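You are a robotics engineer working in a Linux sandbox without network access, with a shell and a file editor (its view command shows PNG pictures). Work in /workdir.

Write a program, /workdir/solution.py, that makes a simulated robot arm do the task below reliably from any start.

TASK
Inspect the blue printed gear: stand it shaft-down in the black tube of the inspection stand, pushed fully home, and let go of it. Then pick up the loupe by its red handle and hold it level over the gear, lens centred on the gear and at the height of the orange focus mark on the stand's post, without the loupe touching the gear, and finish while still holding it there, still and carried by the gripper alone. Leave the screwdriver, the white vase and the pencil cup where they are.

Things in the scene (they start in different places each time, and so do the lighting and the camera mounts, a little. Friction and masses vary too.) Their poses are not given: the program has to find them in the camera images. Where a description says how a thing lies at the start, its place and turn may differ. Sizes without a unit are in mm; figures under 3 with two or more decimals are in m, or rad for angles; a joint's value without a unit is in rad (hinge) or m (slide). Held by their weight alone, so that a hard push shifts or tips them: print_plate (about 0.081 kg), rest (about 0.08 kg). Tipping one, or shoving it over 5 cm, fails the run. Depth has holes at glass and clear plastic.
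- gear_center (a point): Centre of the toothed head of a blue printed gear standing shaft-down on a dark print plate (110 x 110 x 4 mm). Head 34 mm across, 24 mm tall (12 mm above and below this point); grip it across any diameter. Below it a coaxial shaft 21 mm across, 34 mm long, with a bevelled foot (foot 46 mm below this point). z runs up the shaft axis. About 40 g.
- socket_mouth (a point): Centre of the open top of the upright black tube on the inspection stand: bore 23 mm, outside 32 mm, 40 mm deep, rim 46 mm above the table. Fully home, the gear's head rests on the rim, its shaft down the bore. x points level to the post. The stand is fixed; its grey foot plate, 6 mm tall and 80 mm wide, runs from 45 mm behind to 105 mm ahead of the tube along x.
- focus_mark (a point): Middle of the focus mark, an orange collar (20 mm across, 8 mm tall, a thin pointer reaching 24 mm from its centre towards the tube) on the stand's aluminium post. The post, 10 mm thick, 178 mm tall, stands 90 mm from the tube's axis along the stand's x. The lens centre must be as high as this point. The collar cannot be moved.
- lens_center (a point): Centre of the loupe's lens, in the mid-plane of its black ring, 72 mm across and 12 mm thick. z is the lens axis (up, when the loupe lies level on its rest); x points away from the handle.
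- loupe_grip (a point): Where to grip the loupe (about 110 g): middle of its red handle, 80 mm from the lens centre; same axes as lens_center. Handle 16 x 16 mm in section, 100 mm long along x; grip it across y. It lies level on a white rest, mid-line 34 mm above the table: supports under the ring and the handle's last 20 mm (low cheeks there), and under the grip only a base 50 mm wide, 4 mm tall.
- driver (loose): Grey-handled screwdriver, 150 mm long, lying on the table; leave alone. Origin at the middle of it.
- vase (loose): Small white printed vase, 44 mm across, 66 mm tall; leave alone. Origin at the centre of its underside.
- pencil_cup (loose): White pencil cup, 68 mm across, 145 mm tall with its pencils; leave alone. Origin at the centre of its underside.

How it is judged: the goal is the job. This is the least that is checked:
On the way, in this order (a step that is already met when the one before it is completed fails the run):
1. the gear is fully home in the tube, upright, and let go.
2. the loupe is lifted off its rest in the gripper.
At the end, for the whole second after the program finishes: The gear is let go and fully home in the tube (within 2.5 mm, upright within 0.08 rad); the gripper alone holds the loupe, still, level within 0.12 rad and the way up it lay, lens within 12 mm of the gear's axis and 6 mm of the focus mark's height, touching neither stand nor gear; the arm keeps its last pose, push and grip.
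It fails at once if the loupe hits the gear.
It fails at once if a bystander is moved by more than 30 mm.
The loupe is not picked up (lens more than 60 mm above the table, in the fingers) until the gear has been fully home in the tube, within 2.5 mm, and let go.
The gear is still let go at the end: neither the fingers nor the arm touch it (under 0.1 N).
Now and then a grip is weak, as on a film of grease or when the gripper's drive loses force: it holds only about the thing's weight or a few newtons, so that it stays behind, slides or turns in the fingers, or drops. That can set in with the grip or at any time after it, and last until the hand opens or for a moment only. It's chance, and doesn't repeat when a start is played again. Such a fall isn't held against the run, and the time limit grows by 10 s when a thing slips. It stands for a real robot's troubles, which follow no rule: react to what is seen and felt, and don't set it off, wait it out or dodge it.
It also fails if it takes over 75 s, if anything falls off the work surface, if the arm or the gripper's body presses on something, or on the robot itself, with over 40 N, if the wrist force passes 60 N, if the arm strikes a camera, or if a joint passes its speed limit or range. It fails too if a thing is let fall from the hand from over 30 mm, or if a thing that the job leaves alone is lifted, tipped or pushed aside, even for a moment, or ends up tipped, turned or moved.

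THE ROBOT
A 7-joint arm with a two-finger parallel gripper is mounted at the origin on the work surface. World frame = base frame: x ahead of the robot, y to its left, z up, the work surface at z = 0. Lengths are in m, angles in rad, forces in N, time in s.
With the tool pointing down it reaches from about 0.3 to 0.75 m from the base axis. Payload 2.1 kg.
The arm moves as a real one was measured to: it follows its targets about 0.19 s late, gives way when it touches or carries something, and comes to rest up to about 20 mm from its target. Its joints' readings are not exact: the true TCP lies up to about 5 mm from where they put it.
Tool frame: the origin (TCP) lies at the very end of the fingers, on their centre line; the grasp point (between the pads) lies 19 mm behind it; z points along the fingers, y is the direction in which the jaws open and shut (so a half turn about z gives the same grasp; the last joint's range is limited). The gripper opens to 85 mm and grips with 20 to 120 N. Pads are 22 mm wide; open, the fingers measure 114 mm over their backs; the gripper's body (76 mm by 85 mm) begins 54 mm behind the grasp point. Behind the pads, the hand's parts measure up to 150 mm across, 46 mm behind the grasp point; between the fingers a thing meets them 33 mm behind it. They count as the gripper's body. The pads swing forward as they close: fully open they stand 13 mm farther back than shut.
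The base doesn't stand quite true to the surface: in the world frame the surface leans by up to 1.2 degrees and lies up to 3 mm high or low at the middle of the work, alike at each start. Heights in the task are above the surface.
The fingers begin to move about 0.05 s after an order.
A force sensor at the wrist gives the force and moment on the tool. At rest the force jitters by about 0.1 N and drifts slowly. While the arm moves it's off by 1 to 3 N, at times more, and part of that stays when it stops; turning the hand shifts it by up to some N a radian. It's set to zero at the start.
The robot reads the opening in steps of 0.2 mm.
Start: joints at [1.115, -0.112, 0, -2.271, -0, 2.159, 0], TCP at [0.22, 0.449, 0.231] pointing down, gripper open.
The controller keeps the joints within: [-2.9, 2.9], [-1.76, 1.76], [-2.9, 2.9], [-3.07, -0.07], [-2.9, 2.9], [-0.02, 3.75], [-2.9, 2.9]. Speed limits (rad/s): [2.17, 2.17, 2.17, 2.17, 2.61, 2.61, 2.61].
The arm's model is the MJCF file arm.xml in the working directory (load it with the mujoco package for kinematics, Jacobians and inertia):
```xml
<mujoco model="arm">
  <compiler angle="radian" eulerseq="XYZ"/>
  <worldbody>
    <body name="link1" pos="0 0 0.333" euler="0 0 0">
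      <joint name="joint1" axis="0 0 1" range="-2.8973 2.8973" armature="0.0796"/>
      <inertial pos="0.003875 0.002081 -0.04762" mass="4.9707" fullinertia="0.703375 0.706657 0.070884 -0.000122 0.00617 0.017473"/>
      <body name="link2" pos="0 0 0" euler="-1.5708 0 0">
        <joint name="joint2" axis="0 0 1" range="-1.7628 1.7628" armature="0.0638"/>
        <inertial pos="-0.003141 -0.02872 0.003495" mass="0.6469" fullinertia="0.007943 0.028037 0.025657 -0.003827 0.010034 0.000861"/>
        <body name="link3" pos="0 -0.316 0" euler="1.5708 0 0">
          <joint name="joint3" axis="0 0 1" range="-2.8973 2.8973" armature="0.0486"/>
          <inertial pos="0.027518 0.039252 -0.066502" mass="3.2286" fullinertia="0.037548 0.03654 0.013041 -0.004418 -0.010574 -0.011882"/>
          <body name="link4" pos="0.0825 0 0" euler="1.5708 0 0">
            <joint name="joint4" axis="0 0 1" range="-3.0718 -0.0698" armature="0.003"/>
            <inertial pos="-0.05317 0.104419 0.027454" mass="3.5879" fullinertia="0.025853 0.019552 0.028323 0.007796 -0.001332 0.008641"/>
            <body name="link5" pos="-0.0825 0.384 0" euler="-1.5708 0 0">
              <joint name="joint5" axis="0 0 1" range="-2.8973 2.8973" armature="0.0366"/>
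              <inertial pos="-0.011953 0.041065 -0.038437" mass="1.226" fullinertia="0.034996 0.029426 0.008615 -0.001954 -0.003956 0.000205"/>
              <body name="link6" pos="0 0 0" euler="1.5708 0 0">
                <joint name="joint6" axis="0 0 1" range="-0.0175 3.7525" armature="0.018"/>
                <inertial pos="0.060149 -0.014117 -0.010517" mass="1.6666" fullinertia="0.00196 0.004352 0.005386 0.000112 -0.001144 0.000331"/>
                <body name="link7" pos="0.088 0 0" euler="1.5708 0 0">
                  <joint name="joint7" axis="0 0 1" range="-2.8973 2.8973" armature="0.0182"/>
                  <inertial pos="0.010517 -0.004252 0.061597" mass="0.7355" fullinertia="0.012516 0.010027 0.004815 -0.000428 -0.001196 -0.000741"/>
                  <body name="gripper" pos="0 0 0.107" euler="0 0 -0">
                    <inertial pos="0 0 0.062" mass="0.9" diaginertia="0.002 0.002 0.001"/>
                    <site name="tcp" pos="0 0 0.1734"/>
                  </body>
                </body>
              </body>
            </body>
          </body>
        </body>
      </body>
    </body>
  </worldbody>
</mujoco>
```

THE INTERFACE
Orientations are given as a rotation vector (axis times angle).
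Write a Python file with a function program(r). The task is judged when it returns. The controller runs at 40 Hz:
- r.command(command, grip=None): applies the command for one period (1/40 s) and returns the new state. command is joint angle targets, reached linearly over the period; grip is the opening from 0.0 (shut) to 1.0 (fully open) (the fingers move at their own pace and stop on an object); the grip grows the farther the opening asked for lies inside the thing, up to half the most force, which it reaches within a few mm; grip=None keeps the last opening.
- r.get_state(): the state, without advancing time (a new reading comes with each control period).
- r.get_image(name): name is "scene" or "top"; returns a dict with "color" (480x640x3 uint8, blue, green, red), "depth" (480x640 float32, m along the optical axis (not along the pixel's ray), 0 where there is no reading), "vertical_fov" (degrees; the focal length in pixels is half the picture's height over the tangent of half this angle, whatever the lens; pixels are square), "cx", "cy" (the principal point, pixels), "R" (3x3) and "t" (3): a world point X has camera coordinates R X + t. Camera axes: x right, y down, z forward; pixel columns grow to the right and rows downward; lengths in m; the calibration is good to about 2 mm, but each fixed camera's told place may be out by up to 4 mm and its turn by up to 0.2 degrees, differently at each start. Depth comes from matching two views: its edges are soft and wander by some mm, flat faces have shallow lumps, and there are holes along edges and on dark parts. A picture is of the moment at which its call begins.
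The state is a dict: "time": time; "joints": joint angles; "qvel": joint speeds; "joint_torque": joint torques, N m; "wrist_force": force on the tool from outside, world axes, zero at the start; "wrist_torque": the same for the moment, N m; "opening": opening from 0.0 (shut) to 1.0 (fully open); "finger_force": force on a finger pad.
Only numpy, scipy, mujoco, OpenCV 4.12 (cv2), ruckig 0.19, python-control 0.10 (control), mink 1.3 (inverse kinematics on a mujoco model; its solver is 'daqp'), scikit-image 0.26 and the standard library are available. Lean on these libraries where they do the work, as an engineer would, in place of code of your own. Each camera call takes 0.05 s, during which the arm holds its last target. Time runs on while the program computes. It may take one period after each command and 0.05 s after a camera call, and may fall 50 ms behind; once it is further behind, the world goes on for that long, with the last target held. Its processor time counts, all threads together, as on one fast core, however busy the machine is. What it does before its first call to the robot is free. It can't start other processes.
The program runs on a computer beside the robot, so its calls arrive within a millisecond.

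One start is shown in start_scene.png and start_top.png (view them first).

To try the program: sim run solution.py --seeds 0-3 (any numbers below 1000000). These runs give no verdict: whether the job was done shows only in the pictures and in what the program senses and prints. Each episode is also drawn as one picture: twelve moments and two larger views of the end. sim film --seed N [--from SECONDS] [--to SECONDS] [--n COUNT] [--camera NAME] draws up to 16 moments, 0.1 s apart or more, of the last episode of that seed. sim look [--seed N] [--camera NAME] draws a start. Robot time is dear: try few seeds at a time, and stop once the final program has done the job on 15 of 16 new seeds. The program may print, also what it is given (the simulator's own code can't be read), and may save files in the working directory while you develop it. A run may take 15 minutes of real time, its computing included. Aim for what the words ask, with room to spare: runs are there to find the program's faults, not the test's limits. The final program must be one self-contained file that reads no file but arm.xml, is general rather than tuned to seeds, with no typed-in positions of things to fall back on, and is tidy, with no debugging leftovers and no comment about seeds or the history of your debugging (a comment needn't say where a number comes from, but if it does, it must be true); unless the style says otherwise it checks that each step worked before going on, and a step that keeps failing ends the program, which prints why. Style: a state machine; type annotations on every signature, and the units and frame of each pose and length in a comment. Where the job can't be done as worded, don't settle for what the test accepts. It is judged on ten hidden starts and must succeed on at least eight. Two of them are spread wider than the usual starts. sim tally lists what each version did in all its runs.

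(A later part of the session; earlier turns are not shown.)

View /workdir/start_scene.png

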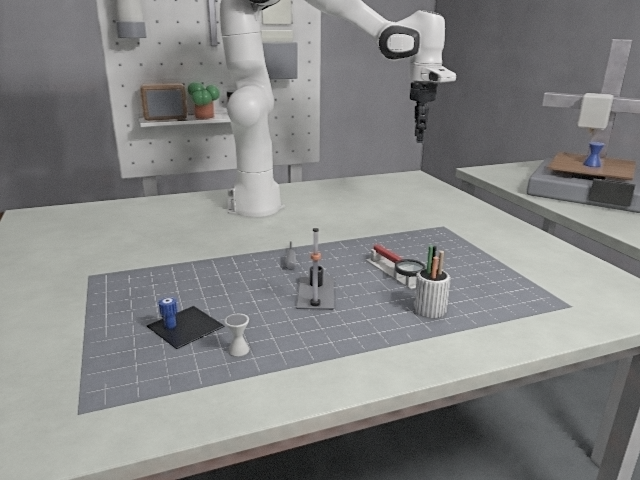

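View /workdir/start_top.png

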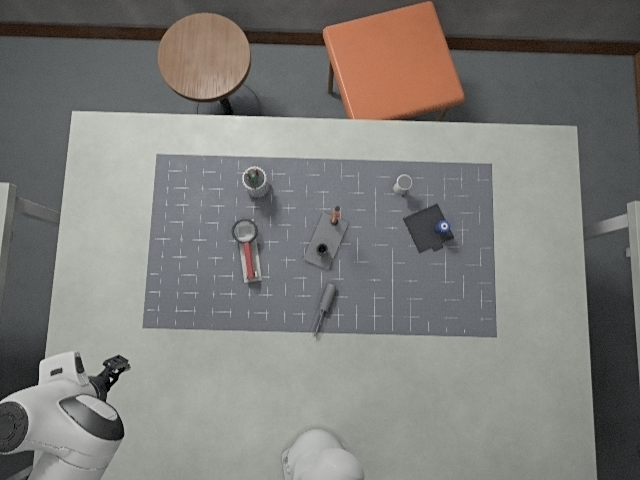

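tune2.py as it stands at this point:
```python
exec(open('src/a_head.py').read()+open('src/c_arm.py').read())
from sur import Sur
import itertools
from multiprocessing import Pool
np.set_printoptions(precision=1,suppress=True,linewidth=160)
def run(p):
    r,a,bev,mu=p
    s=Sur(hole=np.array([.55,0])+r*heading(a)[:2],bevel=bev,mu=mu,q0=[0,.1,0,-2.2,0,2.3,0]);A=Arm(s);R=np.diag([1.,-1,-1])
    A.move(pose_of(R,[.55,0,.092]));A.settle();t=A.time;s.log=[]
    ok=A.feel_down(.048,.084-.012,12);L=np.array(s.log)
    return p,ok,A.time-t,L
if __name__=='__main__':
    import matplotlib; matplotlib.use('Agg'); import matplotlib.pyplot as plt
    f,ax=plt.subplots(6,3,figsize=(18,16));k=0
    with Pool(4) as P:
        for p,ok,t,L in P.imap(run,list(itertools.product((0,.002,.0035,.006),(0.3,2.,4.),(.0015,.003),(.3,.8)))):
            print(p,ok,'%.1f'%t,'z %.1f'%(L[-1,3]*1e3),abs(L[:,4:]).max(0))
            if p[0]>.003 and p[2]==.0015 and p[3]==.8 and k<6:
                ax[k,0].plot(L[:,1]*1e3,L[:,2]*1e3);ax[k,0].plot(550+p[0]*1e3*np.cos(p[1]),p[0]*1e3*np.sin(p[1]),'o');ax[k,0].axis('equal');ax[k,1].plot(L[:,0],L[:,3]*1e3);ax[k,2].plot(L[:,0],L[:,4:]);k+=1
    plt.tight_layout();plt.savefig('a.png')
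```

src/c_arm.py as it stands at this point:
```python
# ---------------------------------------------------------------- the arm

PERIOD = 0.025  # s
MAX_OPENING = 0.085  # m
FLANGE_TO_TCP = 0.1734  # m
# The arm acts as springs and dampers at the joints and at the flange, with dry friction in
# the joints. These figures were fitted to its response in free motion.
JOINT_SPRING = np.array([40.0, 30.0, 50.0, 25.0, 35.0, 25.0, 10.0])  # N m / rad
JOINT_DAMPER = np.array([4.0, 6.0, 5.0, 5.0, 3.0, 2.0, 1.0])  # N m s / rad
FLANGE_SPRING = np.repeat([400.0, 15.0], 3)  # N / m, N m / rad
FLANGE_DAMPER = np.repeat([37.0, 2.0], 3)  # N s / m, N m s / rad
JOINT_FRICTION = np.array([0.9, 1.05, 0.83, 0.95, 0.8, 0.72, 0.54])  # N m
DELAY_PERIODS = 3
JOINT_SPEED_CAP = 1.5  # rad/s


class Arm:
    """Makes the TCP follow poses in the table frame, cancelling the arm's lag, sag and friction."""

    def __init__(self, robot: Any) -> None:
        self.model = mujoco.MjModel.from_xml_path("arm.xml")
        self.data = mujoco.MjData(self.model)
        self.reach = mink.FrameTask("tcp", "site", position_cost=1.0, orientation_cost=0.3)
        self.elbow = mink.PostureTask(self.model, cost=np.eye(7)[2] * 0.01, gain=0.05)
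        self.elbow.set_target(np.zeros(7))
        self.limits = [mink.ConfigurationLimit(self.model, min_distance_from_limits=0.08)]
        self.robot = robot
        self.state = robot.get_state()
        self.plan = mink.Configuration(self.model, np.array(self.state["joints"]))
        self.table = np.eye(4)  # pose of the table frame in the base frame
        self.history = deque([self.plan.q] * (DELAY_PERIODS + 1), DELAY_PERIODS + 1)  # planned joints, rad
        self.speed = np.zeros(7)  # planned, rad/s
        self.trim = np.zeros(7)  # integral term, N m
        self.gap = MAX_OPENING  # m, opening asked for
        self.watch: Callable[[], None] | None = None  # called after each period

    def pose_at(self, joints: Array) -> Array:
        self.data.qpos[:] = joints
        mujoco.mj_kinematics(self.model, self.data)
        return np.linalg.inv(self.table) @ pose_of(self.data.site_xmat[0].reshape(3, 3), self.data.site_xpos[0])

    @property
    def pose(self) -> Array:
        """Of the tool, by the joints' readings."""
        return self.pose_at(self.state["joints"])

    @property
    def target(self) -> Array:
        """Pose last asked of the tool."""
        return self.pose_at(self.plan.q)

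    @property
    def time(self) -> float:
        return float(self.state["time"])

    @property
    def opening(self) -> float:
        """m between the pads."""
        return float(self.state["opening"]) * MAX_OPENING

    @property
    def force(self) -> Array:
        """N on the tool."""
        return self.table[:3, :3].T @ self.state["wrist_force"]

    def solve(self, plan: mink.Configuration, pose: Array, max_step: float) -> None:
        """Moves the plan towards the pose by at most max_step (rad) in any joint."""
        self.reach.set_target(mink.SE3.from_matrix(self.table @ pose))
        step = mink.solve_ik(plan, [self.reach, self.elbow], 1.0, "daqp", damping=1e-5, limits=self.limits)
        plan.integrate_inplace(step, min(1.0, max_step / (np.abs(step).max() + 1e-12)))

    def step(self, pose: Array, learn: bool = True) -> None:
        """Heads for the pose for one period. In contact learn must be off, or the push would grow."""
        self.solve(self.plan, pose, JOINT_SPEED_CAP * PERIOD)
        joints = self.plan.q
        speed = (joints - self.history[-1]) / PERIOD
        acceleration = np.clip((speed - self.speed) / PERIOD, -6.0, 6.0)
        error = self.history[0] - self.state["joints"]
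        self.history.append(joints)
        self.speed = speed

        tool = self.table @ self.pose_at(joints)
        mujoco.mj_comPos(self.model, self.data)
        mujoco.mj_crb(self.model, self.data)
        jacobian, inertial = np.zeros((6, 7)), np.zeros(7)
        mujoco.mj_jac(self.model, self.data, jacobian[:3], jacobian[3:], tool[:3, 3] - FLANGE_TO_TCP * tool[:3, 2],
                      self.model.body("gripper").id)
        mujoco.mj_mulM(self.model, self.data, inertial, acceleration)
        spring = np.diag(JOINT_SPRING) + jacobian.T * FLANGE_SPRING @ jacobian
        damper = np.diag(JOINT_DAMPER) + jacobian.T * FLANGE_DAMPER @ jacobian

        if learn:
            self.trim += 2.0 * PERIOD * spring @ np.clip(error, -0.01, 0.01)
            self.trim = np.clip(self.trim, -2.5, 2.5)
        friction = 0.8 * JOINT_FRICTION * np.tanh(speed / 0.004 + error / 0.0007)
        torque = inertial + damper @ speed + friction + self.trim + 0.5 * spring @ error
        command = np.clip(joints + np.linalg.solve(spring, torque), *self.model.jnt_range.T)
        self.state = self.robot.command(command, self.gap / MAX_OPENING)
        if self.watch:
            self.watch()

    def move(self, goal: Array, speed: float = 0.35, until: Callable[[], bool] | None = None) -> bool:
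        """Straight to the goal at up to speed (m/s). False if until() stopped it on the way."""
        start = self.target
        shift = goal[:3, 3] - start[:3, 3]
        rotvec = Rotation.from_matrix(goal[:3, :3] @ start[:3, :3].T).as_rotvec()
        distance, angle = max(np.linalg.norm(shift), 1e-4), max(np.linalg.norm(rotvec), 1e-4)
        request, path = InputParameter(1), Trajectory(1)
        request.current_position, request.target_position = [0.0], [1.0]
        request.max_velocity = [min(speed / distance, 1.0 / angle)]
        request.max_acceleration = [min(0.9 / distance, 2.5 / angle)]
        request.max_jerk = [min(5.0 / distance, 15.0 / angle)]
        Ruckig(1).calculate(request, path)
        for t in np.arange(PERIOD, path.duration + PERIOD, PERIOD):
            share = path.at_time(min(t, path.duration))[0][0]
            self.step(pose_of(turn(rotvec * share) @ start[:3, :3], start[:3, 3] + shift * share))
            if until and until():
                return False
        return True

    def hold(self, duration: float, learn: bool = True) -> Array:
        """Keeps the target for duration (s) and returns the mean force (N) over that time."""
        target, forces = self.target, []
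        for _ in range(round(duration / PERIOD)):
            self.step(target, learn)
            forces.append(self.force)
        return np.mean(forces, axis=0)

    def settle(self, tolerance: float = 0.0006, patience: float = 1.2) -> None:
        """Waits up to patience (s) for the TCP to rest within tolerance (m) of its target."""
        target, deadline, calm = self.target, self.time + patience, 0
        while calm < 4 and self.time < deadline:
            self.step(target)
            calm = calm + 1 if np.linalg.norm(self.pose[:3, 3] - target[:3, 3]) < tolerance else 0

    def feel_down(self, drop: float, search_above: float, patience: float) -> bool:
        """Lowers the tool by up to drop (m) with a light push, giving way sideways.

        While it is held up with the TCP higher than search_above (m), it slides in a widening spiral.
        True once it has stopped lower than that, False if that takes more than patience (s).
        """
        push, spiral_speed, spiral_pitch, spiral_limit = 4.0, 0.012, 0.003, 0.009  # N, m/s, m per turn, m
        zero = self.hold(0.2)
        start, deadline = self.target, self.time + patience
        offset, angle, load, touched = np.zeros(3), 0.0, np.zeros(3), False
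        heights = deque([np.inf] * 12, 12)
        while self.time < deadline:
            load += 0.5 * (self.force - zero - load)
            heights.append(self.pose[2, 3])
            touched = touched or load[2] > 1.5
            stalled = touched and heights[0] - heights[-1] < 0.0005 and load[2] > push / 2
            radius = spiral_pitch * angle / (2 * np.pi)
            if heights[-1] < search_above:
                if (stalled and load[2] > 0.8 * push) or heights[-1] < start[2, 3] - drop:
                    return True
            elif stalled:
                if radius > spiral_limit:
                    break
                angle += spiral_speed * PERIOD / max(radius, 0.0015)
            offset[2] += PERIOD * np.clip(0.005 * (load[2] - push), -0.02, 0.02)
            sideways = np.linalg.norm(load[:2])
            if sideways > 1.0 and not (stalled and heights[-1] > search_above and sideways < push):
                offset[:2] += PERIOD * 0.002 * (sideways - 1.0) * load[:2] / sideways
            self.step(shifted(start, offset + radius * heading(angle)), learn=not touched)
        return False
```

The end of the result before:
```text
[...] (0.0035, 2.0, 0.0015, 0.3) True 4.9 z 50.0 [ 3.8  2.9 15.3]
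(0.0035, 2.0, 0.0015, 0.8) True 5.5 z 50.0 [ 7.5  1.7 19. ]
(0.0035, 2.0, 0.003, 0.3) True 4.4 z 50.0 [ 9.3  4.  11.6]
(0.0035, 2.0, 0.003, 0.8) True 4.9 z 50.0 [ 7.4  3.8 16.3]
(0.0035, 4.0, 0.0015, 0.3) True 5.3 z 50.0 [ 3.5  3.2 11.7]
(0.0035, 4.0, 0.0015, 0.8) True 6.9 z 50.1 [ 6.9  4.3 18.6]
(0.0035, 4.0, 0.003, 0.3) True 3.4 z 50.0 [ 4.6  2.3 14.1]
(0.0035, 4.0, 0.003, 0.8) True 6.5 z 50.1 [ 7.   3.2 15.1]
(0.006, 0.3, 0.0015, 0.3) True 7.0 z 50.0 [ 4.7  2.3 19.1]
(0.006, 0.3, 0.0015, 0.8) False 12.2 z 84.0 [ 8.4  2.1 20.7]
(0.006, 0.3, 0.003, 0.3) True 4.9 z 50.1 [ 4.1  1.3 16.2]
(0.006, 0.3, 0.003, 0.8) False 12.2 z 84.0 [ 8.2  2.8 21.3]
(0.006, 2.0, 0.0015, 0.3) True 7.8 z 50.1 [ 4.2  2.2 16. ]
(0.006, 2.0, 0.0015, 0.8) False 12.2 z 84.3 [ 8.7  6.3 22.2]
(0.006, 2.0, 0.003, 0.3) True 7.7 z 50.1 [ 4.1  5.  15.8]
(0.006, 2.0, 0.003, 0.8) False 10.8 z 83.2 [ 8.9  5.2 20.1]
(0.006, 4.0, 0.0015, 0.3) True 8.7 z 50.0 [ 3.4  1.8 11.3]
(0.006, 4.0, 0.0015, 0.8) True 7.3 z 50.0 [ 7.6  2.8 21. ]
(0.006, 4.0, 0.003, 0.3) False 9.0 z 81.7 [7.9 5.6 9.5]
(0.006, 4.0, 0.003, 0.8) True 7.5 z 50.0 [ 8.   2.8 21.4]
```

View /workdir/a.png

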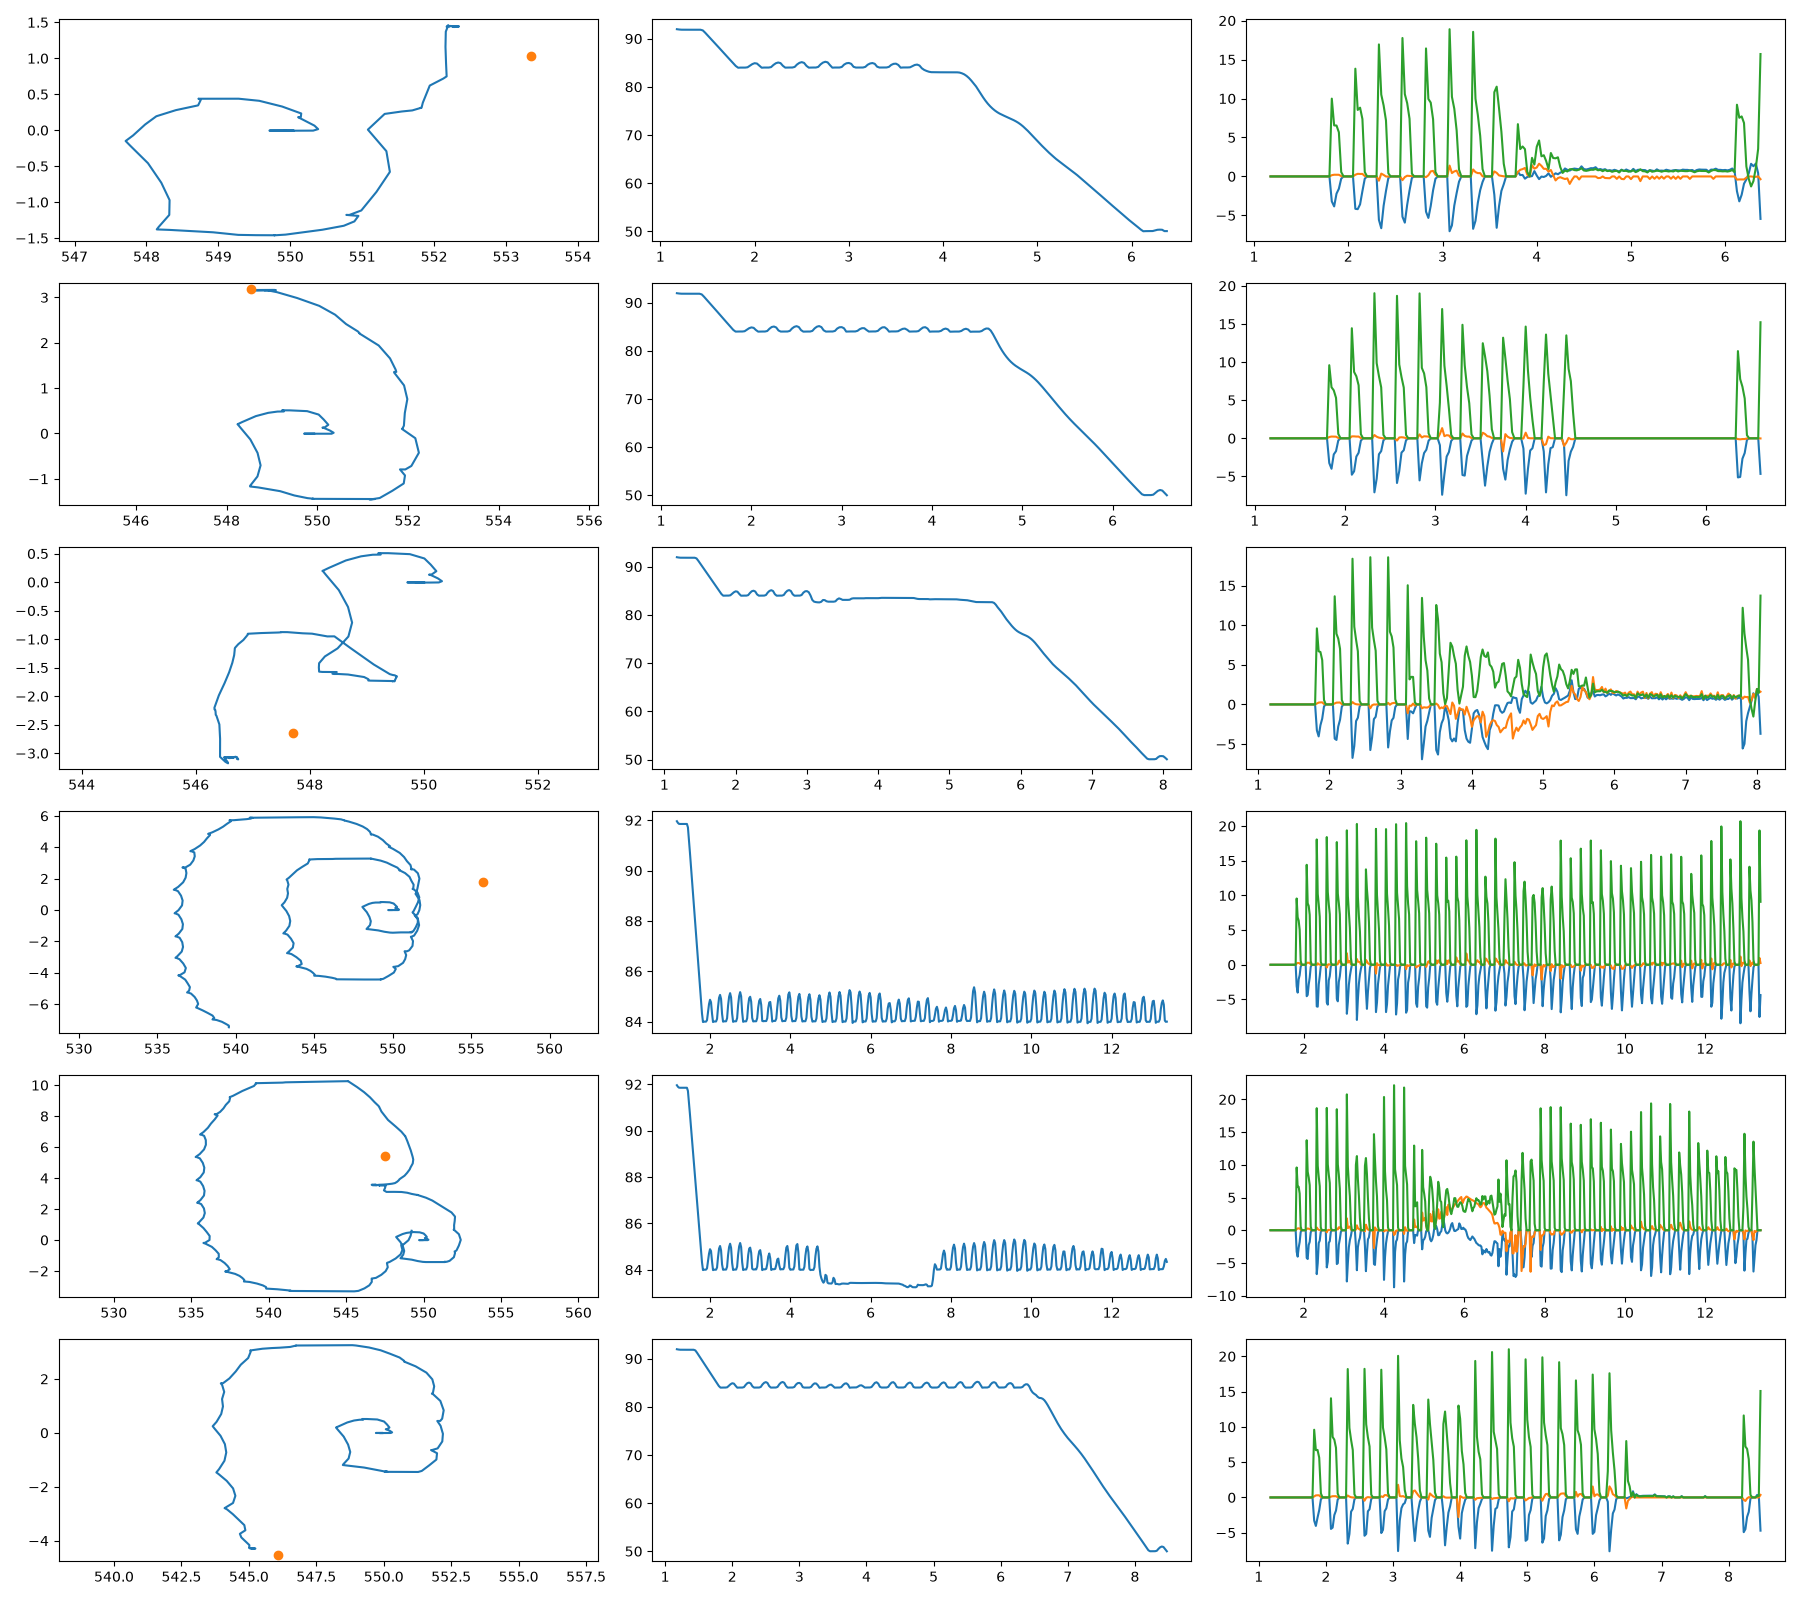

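```bash
cd /workdir; python3 - <<'E'
s=open('src/c_arm.py').read()
s=s[:s.index('    def feel_down')]
s=s.replace('''    def step(self, pose: Array, learn: bool = True) -> None:
        """Heads for the pose for one period. In contact learn must be off, or the push would grow."""
''','''    def step(self, pose: Array, learn: bool = True, push: float = 0.0) -> None:
        """Heads for the pose for one period. In contact learn must be off, or the force would grow.

        With a push (N) the tool presses down with that force instead of keeping the pose's height.
        """
        if push:
            pose = shifted(pose, UP * (self.pose[2, 3] - pose[2, 3]))
''')
a=s.index('        acceleration = np.clip');b=s.index('        spring = np.diag')
s=s[:a]+'''        error = self.history[0] - self.state["joints"]
        self.history.append(joints)

        tool = self.table @ self.pose_at(joints)
        mujoco.mj_comPos(self.model, self.data)
        mujoco.mj_crb(self.model, self.data)
        jacobian, inertial = np.zeros((6, 7)), np.zeros(7)
        mujoco.mj_jacSite(self.model, self.data, jacobian[:3], jacobian[3:], 0)
        pressing = -push * jacobian[2]
        if push:
            sideways = np.eye(7) - np.outer(np.linalg.pinv(jacobian)[:, 2], jacobian[2])
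            speed, error = sideways @ speed, sideways @ error
        mujoco.mj_mulM(self.model, self.data, inertial, np.clip((speed - self.speed) / PERIOD, -6.0, 6.0))
        self.speed = speed
        jacobian[:3] += np.cross(jacobian[3:].T, -FLANGE_TO_TCP * tool[:3, 2]).T
'''+s[b:]
s=s.replace("torque = inertial + damper @ speed + friction + self.trim + 0.5 * spring @ error","torque = inertial * (not push) + damper @ speed + friction + self.trim + 0.5 * spring @ error + pressing")
s+='''    def touch_down(self, drop: float, speed: float, force: float) -> bool:
        """Lowers the tool by up to drop (m) at speed (m/s). True if it met that force (N) on the way."""
        zero = self.hold(0.15)
        return not self.move(shifted(self.target, -drop * UP), speed, until=lambda: self.force[2] - zero[2] > force)

    def feel_in(self, entered: float, lowest: float, patience: float) -> bool:
        """Works a held peg down into a hole just below it, pressing lightly.

        While the peg sinks the tool gives way sideways; while it is held up with the TCP above the
        height entered (m), it slides in a widening spiral. True once it has stopped below that
        height or reached lowest (m), False if it has not within patience (s).
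        """
        wanted, spiral_speed, spiral_pitch, spiral_limit = 5.0, 0.012, 0.003, 0.009  # N, m/s, m per turn, m
        zero = self.hold(0.2)
        deadline = self.time + patience
        self.move(shifted(self.target, UP * (entered - self.target[2, 3])), 0.02,
                  until=lambda: np.linalg.norm(self.force - zero) > 1.5)
        centre, level, sank_at = self.target, self.pose[2, 3], self.time
        push, angle, load = wanted, 0.0, np.zeros(3)
        while self.time < deadline:
            load += 0.4 * (self.force - zero - load)
            height, radius = self.pose[2, 3], spiral_pitch * angle / (2 * np.pi)
            if height < level - 0.0004:
                level, sank_at = height, self.time
            stalled = self.time - sank_at > 0.5
            if height < lowest or (stalled and height < entered and load[2] > wanted / 2):
                return True
            if radius > spiral_limit:
                break
            if stalled and height > entered and load[2] > 1.0:
                level = max(level, height)
                angle += spiral_speed * PERIOD / max(radius, 0.0015)
            else:
                sideways = np.linalg.norm(load[:2])
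                centre[:2, 3] += PERIOD * 0.003 * np.clip(sideways - 0.5, 0.0, 3.0) * load[:2] / (sideways + 1e-6)
            push = np.clip(push + 2.0 * PERIOD * (wanted - load[2]), 2.0, 11.0 if stalled else 8.0)
            self.step(shifted(centre, radius * heading(angle)), learn=False, push=push)
        return False


'''
open('src/c_arm.py','w').write(s)
E
sed -i 's/A.feel_down(.048,.084-.012,12)/A.feel_in(.072,.044,12)/; s/(.3,.8)/(.3,.7)/; s/p\[3\]==.8/p[3]==.7/' tune2.py; OMP_NUM_THREADS=1 python3 tune2.py
```

View /workdir/a.png

```text
(0, 0.3, 0.0015, 0.3) True 2.4 z 50.0 [10.   0.5 30.5]
(0, 0.3, 0.0015, 0.7) True 2.5 z 50.0 [10.5  0.6 29. ]
(0, 0.3, 0.003, 0.3) True 2.4 z 50.0 [ 9.3  0.5 30.4]
(0, 0.3, 0.003, 0.7) True 2.5 z 50.0 [10.8  0.6 29.2]
(0, 2.0, 0.0015, 0.3) True 2.4 z 50.0 [10.   0.5 30.5]
(0, 2.0, 0.0015, 0.7) True 2.5 z 50.0 [10.5  0.6 29. ]
(0, 2.0, 0.003, 0.3) True 2.4 z 50.0 [ 9.3  0.5 30.4]
(0, 2.0, 0.003, 0.7) True 2.5 z 50.0 [10.8  0.6 29.2]
(0, 4.0, 0.0015, 0.3) True 2.4 z 50.0 [10.   0.5 30.5]
(0, 4.0, 0.0015, 0.7) True 2.5 z 50.0 [10.5  0.6 29. ]
(0, 4.0, 0.003, 0.3) True 2.4 z 50.0 [ 9.3  0.5 30.4]
(0, 4.0, 0.003, 0.7) True 2.5 z 50.0 [10.8  0.6 29.2]
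(0.002, 0.3, 0.0015, 0.3) True 2.2 z 50.0 [ 7.3  1.9 27.5]
(0.002, 0.3, 0.0015, 0.7) True 2.7 z 50.0 [13.3  1.  32.3]
(0.002, 0.3, 0.003, 0.3) True 2.5 z 50.0 [ 8.8  1.9 29.3]
(0.002, 0.3, 0.003, 0.7) True 2.7 z 50.0 [11.5  1.3 30.3]
(0.002, 2.0, 0.0015, 0.3) True 2.1 z 50.0 [ 8.6  2.7 29. ]
(0.002, 2.0, 0.0015, 0.7) True 2.8 z 50.0 [10.5  1.9 28.7]
(0.002, 2.0, 0.003, 0.3) True 2.2 z 50.0 [ 4.5  2.2 20.1]
(0.002, 2.0, 0.003, 0.7) True 2.8 z 50.0 [ 9.5  1.5 28.3]
(0.002, 4.0, 0.0015, 0.3) True 2.0 z 50.0 [ 5.8  1.8 23.4]
(0.002, 4.0, 0.0015, 0.7) True 2.3 z 50.0 [ 8.   1.3 25.3]
(0.002, 4.0, 0.003, 0.3) True 2.1 z 50.0 [ 8.3  1.8 28.4]
(0.002, 4.0, 0.003, 0.7) True 2.3 z 50.0 [13.4  1.6 32.5]
(0.0035, 0.3, 0.0015, 0.3) True 5.9 z 50.0 [ 5.2  2.7 20.3]
(0.0035, 0.3, 0.0015, 0.7) False 8.5 z 84.0 [ 5.2  5.4 11.4]
(0.0035, 0.3, 0.003, 0.3) True 2.3 z 50.0 [ 7.2  1.3 25.7]
(0.0035, 0.3, 0.003, 0.7) True 4.8 z 50.0 [ 7.9  3.3 25.7]
(0.0035, 2.0, 0.0015, 0.3) True 4.0 z 50.0 [ 7.3  2.  27.2]
(0.0035, 2.0, 0.0015, 0.7) True 6.9 z 50.0 [ 8.1  5.5 26.3]
(0.0035, 2.0, 0.003, 0.3) True 2.2 z 50.0 [ 7.9  2.8 27.3]
(0.0035, 2.0, 0.003, 0.7) True 3.6 z 50.0 [11.1  2.1 29.4]
(0.0035, 4.0, 0.0015, 0.3) True 4.9 z 50.0 [ 5.   3.6 15.9]
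(0.0035, 4.0, 0.0015, 0.7) True 9.4 z 50.0 [10.9  4.9 31.7]
(0.0035, 4.0, 0.003, 0.3) True 2.3 z 50.0 [ 8.4  2.5 29.9]
(0.0035, 4.0, 0.003, 0.7) True 2.9 z 50.0 [12.   1.5 30.8]
(0.006, 0.3, 0.0015, 0.3) True 6.2 z 50.0 [ 6.1  2.8 24.4]
(0.006, 0.3, 0.0015, 0.7) False 8.5 z 84.0 [ 5.3  5.2 11.3]
(0.006, 0.3, 0.003, 0.3) True 6.0 z 50.0 [ 6.9  1.8 25.9]
(0.006, 0.3, 0.003, 0.7) False 8.5 z 84.0 [ 5.3  5.3 11.3]
(0.006, 2.0, 0.0015, 0.3) True 7.1 z 50.0 [ 8.5  1.8 28.6]
(0.006, 2.0, 0.0015, 0.7) True 7.2 z 50.0 [13.4  3.8 31.7]
(0.006, 2.0, 0.003, 0.3) True 4.6 z 50.0 [ 7.9  3.4 28.1]
(0.006, 2.0, 0.003, 0.7) True 6.9 z 50.0 [ 7.8  3.9 23.6]
(0.006, 4.0, 0.0015, 0.3) True 4.9 z 50.0 [ 8.8  2.1 29.7]
(0.006, 4.0, 0.0015, 0.7) True 8.6 z 50.0 [ 8.   6.  21.9]
(0.006, 4.0, 0.003, 0.3) True 4.8 z 50.0 [ 8.   2.  28.2]
(0.006, 4.0, 0.003, 0.7) True 9.0 z 50.0 [14.3  5.  32.7]
```

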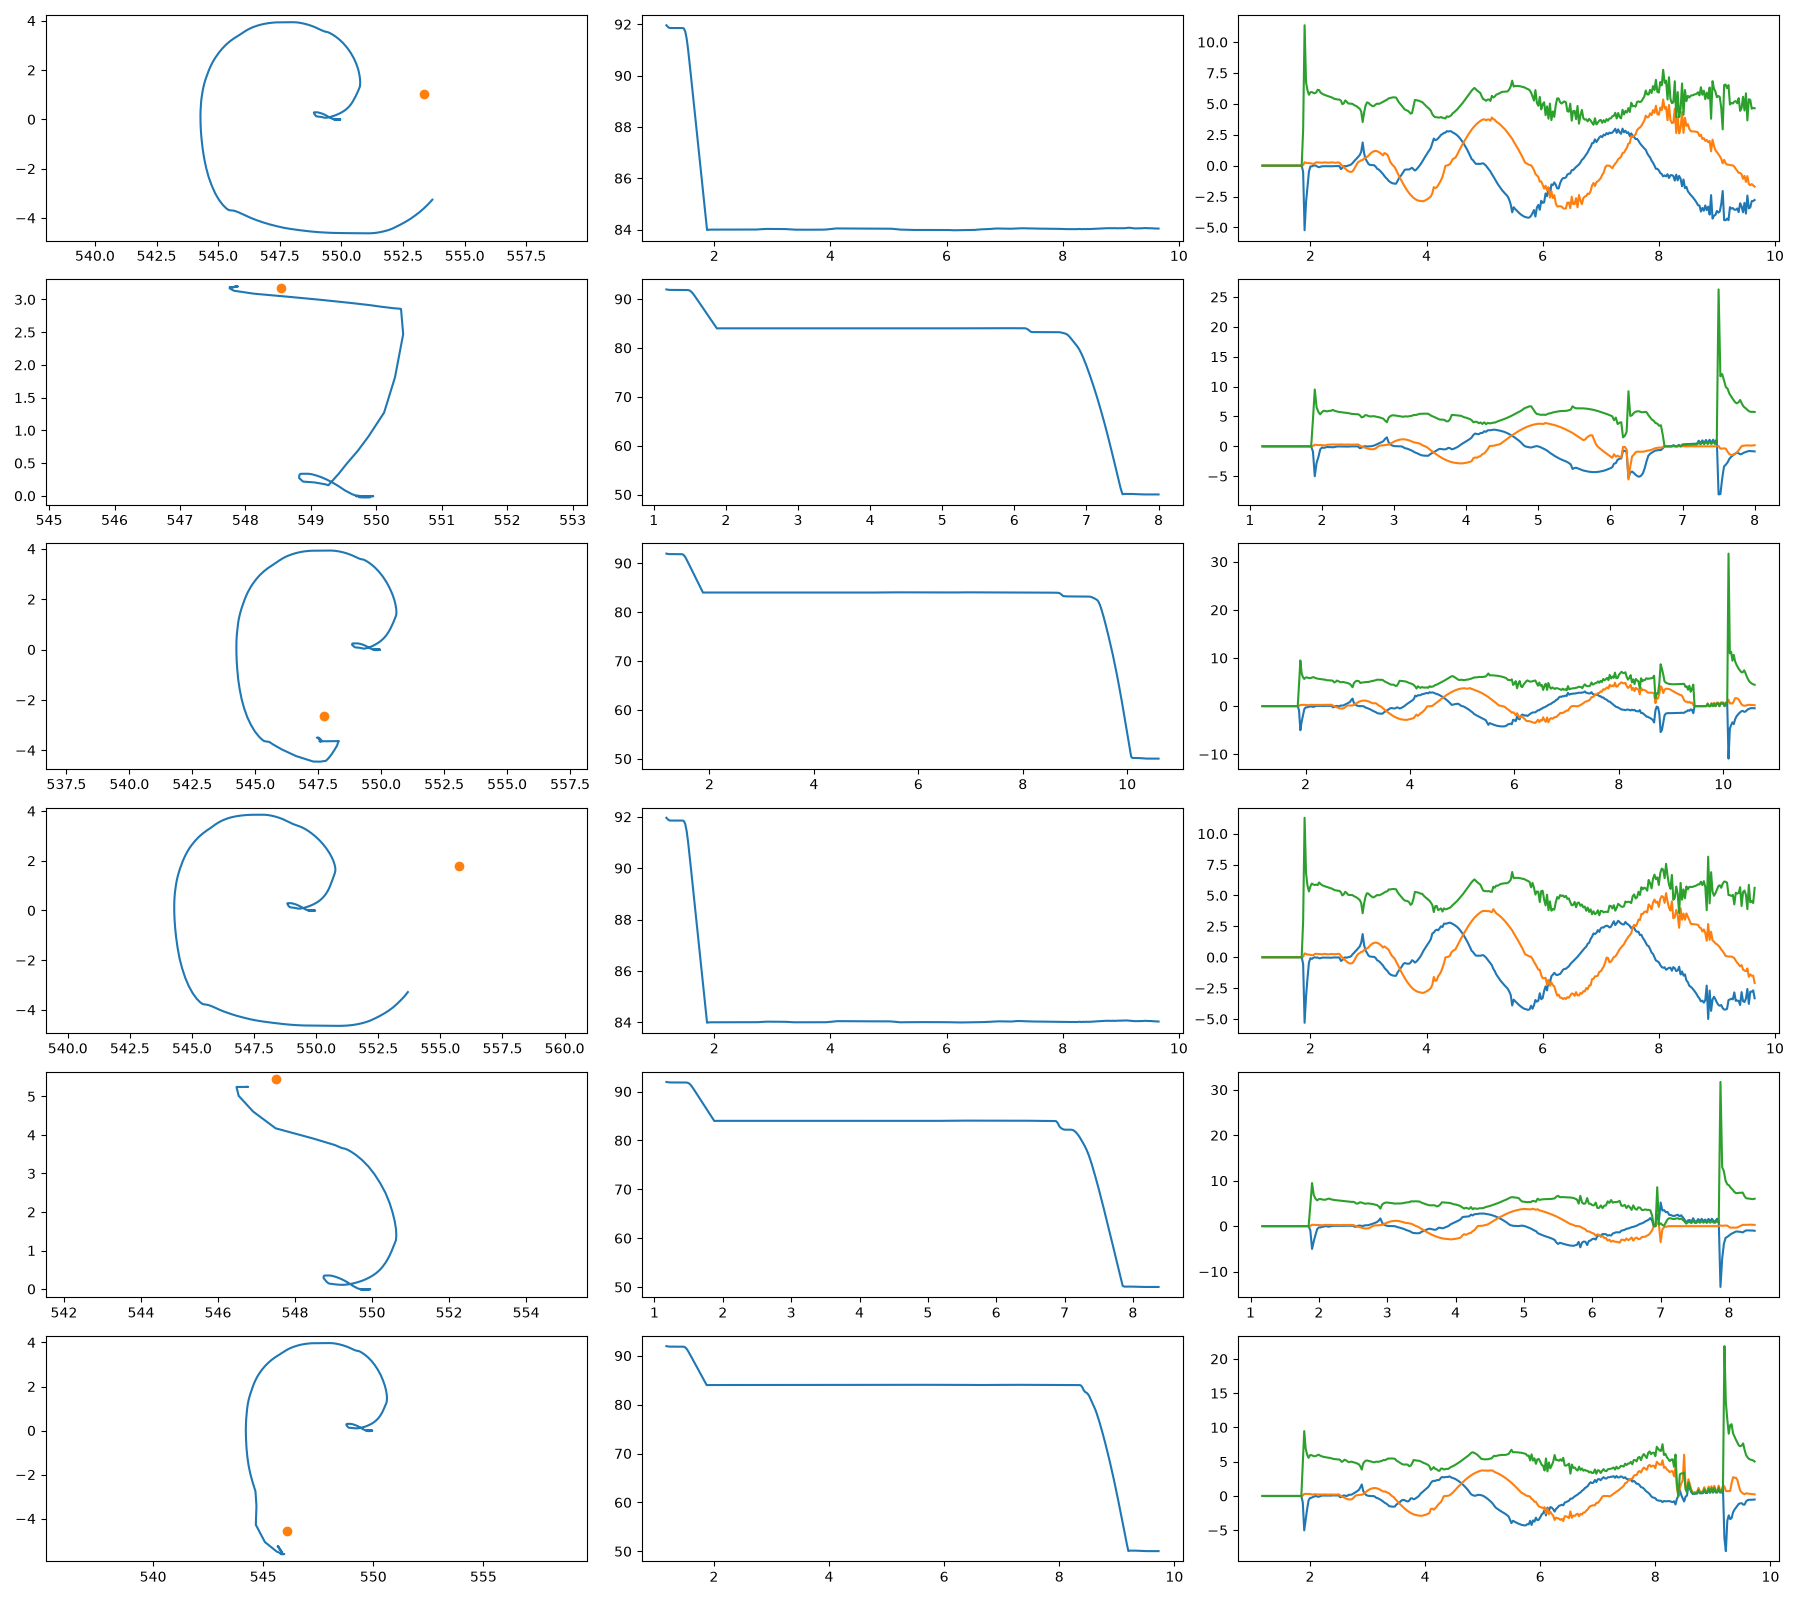

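```bash
cd /workdir; python3 - <<'E'
s=open('src/c_arm.py').read()
s=s.replace("push: float = 0.0) -> None:","push: Array | None = None) -> None:").replace("With a push (N) the tool presses down with that force instead of keeping the pose's height.","With a push (a force, N) the tool exerts that force and leaves its height free.")
s=s.replace("        if push:\n            pose","        if push is not None:\n            pose")
a=s.index('        pressing = -push');b=s.index('        self.speed = speed')
s=s[:a]+'''        if push is None:
            mujoco.mj_mulM(self.model, self.data, effort, np.clip((speed - self.speed) / PERIOD, -6.0, 6.0))
        else:
            effort = push @ jacobian[:3]
            sideways = np.eye(7) - np.outer(np.linalg.pinv(jacobian)[:, 2], jacobian[2])
            speed, error = sideways @ speed, sideways @ error
'''+s[b:]
s=s.replace("jacobian, inertial =","jacobian, effort =").replace("inertial * (not push) + damper","effort + damper").replace(" + pressing","")
a=s.index('        push, angle, load =')
s=s[:a]+'''        push, angle, load, height = wanted, 0.0, np.zeros(3), level
        while self.time < deadline:
            load += 0.4 * (self.force - zero - load)
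            sinking, height = (height - self.pose[2, 3]) / PERIOD, self.pose[2, 3]
            radius = spiral_pitch * angle / (2 * np.pi)
            if height < level - 0.0004:
                level, sank_at = height, self.time
            stalled = self.time - sank_at > 0.5
            if height < lowest or (stalled and height < entered and load[2] > wanted / 2):
                return True
            if radius > spiral_limit:
                break
            searching = stalled and height > entered and load[2] > 1.0
            if searching:
                level = max(level, height)
                angle += spiral_speed * PERIOD / max(radius, 0.0015)
                drag = 0.8 * load * [1, 1, 0]
            else:
                sideways = np.linalg.norm(load[:2])
                centre[:2, 3] += PERIOD * 0.003 * np.clip(sideways - 0.5, 0.0, 3.0) * load[:2] / (sideways + 1e-6)
                drag = np.zeros(3)
            push = np.clip(push + 2.0 * PERIOD * (wanted - load[2] - 200.0 * sinking), 2.0, 12.0)
            self.step(shifted(centre, radius * heading(angle)), learn=searching,
                      push=-drag - UP * max(push - 60.0 * sinking, 1.0))
        return False


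'''
s=s.replace("5.0, 0.012, 0.003, 0.009","4.5, 0.012, 0.003, 0.009")
open('src/c_arm.py','w').write(s)
E
OMP_NUM_THREADS=1 python3 tune2.py
```

```text
(0, 0.3, 0.0015, 0.3) True 2.9 z 50.0 [2.6 0.4 8.9]
(0, 0.3, 0.0015, 0.7) True 2.9 z 50.0 [ 7.4  0.4 15.4]
(0, 0.3, 0.003, 0.3) True 2.9 z 50.0 [2.5 0.4 9.6]
(0, 0.3, 0.003, 0.7) True 2.9 z 50.0 [ 7.1  0.4 15.1]
(0, 2.0, 0.0015, 0.3) True 2.9 z 50.0 [2.6 0.4 8.9]
(0, 2.0, 0.0015, 0.7) True 2.9 z 50.0 [ 7.4  0.4 15.4]
(0, 2.0, 0.003, 0.3) True 2.9 z 50.0 [2.5 0.4 9.6]
(0, 2.0, 0.003, 0.7) True 2.9 z 50.0 [ 7.1  0.4 15.1]
(0, 4.0, 0.0015, 0.3) True 2.9 z 50.0 [2.6 0.4 8.9]
(0, 4.0, 0.0015, 0.7) True 2.9 z 50.0 [ 7.4  0.4 15.4]
(0, 4.0, 0.003, 0.3) True 2.9 z 50.0 [2.5 0.4 9.6]
(0, 4.0, 0.003, 0.7) True 2.9 z 50.0 [ 7.1  0.4 15.1]
(0.002, 0.3, 0.0015, 0.3) True 2.9 z 50.0 [3.2 1.7 8.8]
(0.002, 0.3, 0.0015, 0.7) True 4.0 z 50.0 [ 6.   1.4 13.3]
(0.002, 0.3, 0.003, 0.3) True 3.0 z 50.0 [3.1 1.8 7.3]
(0.002, 0.3, 0.003, 0.7) True 4.7 z 50.0 [ 6.3  2.8 14.2]
(0.002, 2.0, 0.0015, 0.3) True 2.9 z 50.0 [ 3.6  2.7 11.7]
(0.002, 2.0, 0.0015, 0.7) True 4.0 z 50.0 [ 7.6  1.7 15.2]
(0.002, 2.0, 0.003, 0.3) True 2.9 z 50.0 [ 3.1  2.2 11.3]
(0.002, 2.0, 0.003, 0.7) True 3.4 z 50.0 [ 7.2  1.5 14.5]
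(0.002, 4.0, 0.0015, 0.3) True 2.8 z 50.0 [2.3 1.8 8.3]
(0.002, 4.0, 0.0015, 0.7) True 3.2 z 50.0 [ 7.1  1.2 14.6]
(0.002, 4.0, 0.003, 0.3) True 2.8 z 50.0 [ 3.6  1.7 11.3]
(0.002, 4.0, 0.003, 0.7) True 3.4 z 50.0 [ 4.3  1.2 10. ]
(0.0035, 0.3, 0.0015, 0.3) True 4.8 z 50.1 [ 3.3  2.4 11.2]
(0.0035, 0.3, 0.0015, 0.7) True 7.0 z 50.0 [ 6.6 11.3 14.5]
(0.0035, 0.3, 0.003, 0.3) True 3.1 z 50.0 [ 3.4  1.4 11.4]
(0.0035, 0.3, 0.003, 0.7) True 5.1 z 50.0 [ 4.6  2.6 10.3]
(0.0035, 2.0, 0.0015, 0.3) True 5.1 z 50.0 [ 5.3  3.  14.5]
(0.0035, 2.0, 0.0015, 0.7) True 5.0 z 50.0 [ 5.   5.9 10.5]
(0.0035, 2.0, 0.003, 0.3) True 3.1 z 50.0 [ 3.3  2.7 11.4]
(0.0035, 2.0, 0.003, 0.7) True 4.1 z 50.0 [ 6.9  2.4 14. ]
(0.0035, 4.0, 0.0015, 0.3) False 8.5 z 84.0 [2.  1.7 6.8]
(0.0035, 4.0, 0.0015, 0.7) False 8.5 z 84.0 [5.2 5.3 9.5]
(0.0035, 4.0, 0.003, 0.3) True 2.9 z 50.0 [5.4 2.2 9.7]
(0.0035, 4.0, 0.003, 0.7) True 3.8 z 50.0 [ 5.4  1.1 11.3]
(0.006, 0.3, 0.0015, 0.3) True 6.8 z 50.1 [ 3.5  3.9 10.8]
(0.006, 0.3, 0.0015, 0.7) True 7.1 z 50.0 [ 5.3  9.5 11.3]
(0.006, 0.3, 0.003, 0.3) True 5.3 z 50.0 [ 3.9  2.4 12.4]
(0.006, 0.3, 0.003, 0.7) True 6.9 z 50.0 [ 5.3  5.7 12.1]
(0.006, 2.0, 0.0015, 0.3) True 5.5 z 50.0 [ 3.9  3.3 12.5]
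(0.006, 2.0, 0.0015, 0.7) True 11.3 z 50.1 [ 5.5 34.9 13. ]
(0.006, 2.0, 0.003, 0.3) True 5.0 z 50.1 [ 3.6  3.  12.2]
(0.006, 2.0, 0.003, 0.7) True 5.1 z 50.0 [ 5.5  3.7 13.4]
(0.006, 4.0, 0.0015, 0.3) True 5.7 z 50.0 [ 4.8  2.  14.1]
(0.006, 4.0, 0.0015, 0.7) True 6.0 z 50.1 [ 7.2  9.8 14. ]
(0.006, 4.0, 0.003, 0.3) True 5.6 z 50.0 [ 3.5  1.7 11.3]
(0.006, 4.0, 0.003, 0.7) True 6.0 z 50.1 [ 8.1 10.6 15.4]
```

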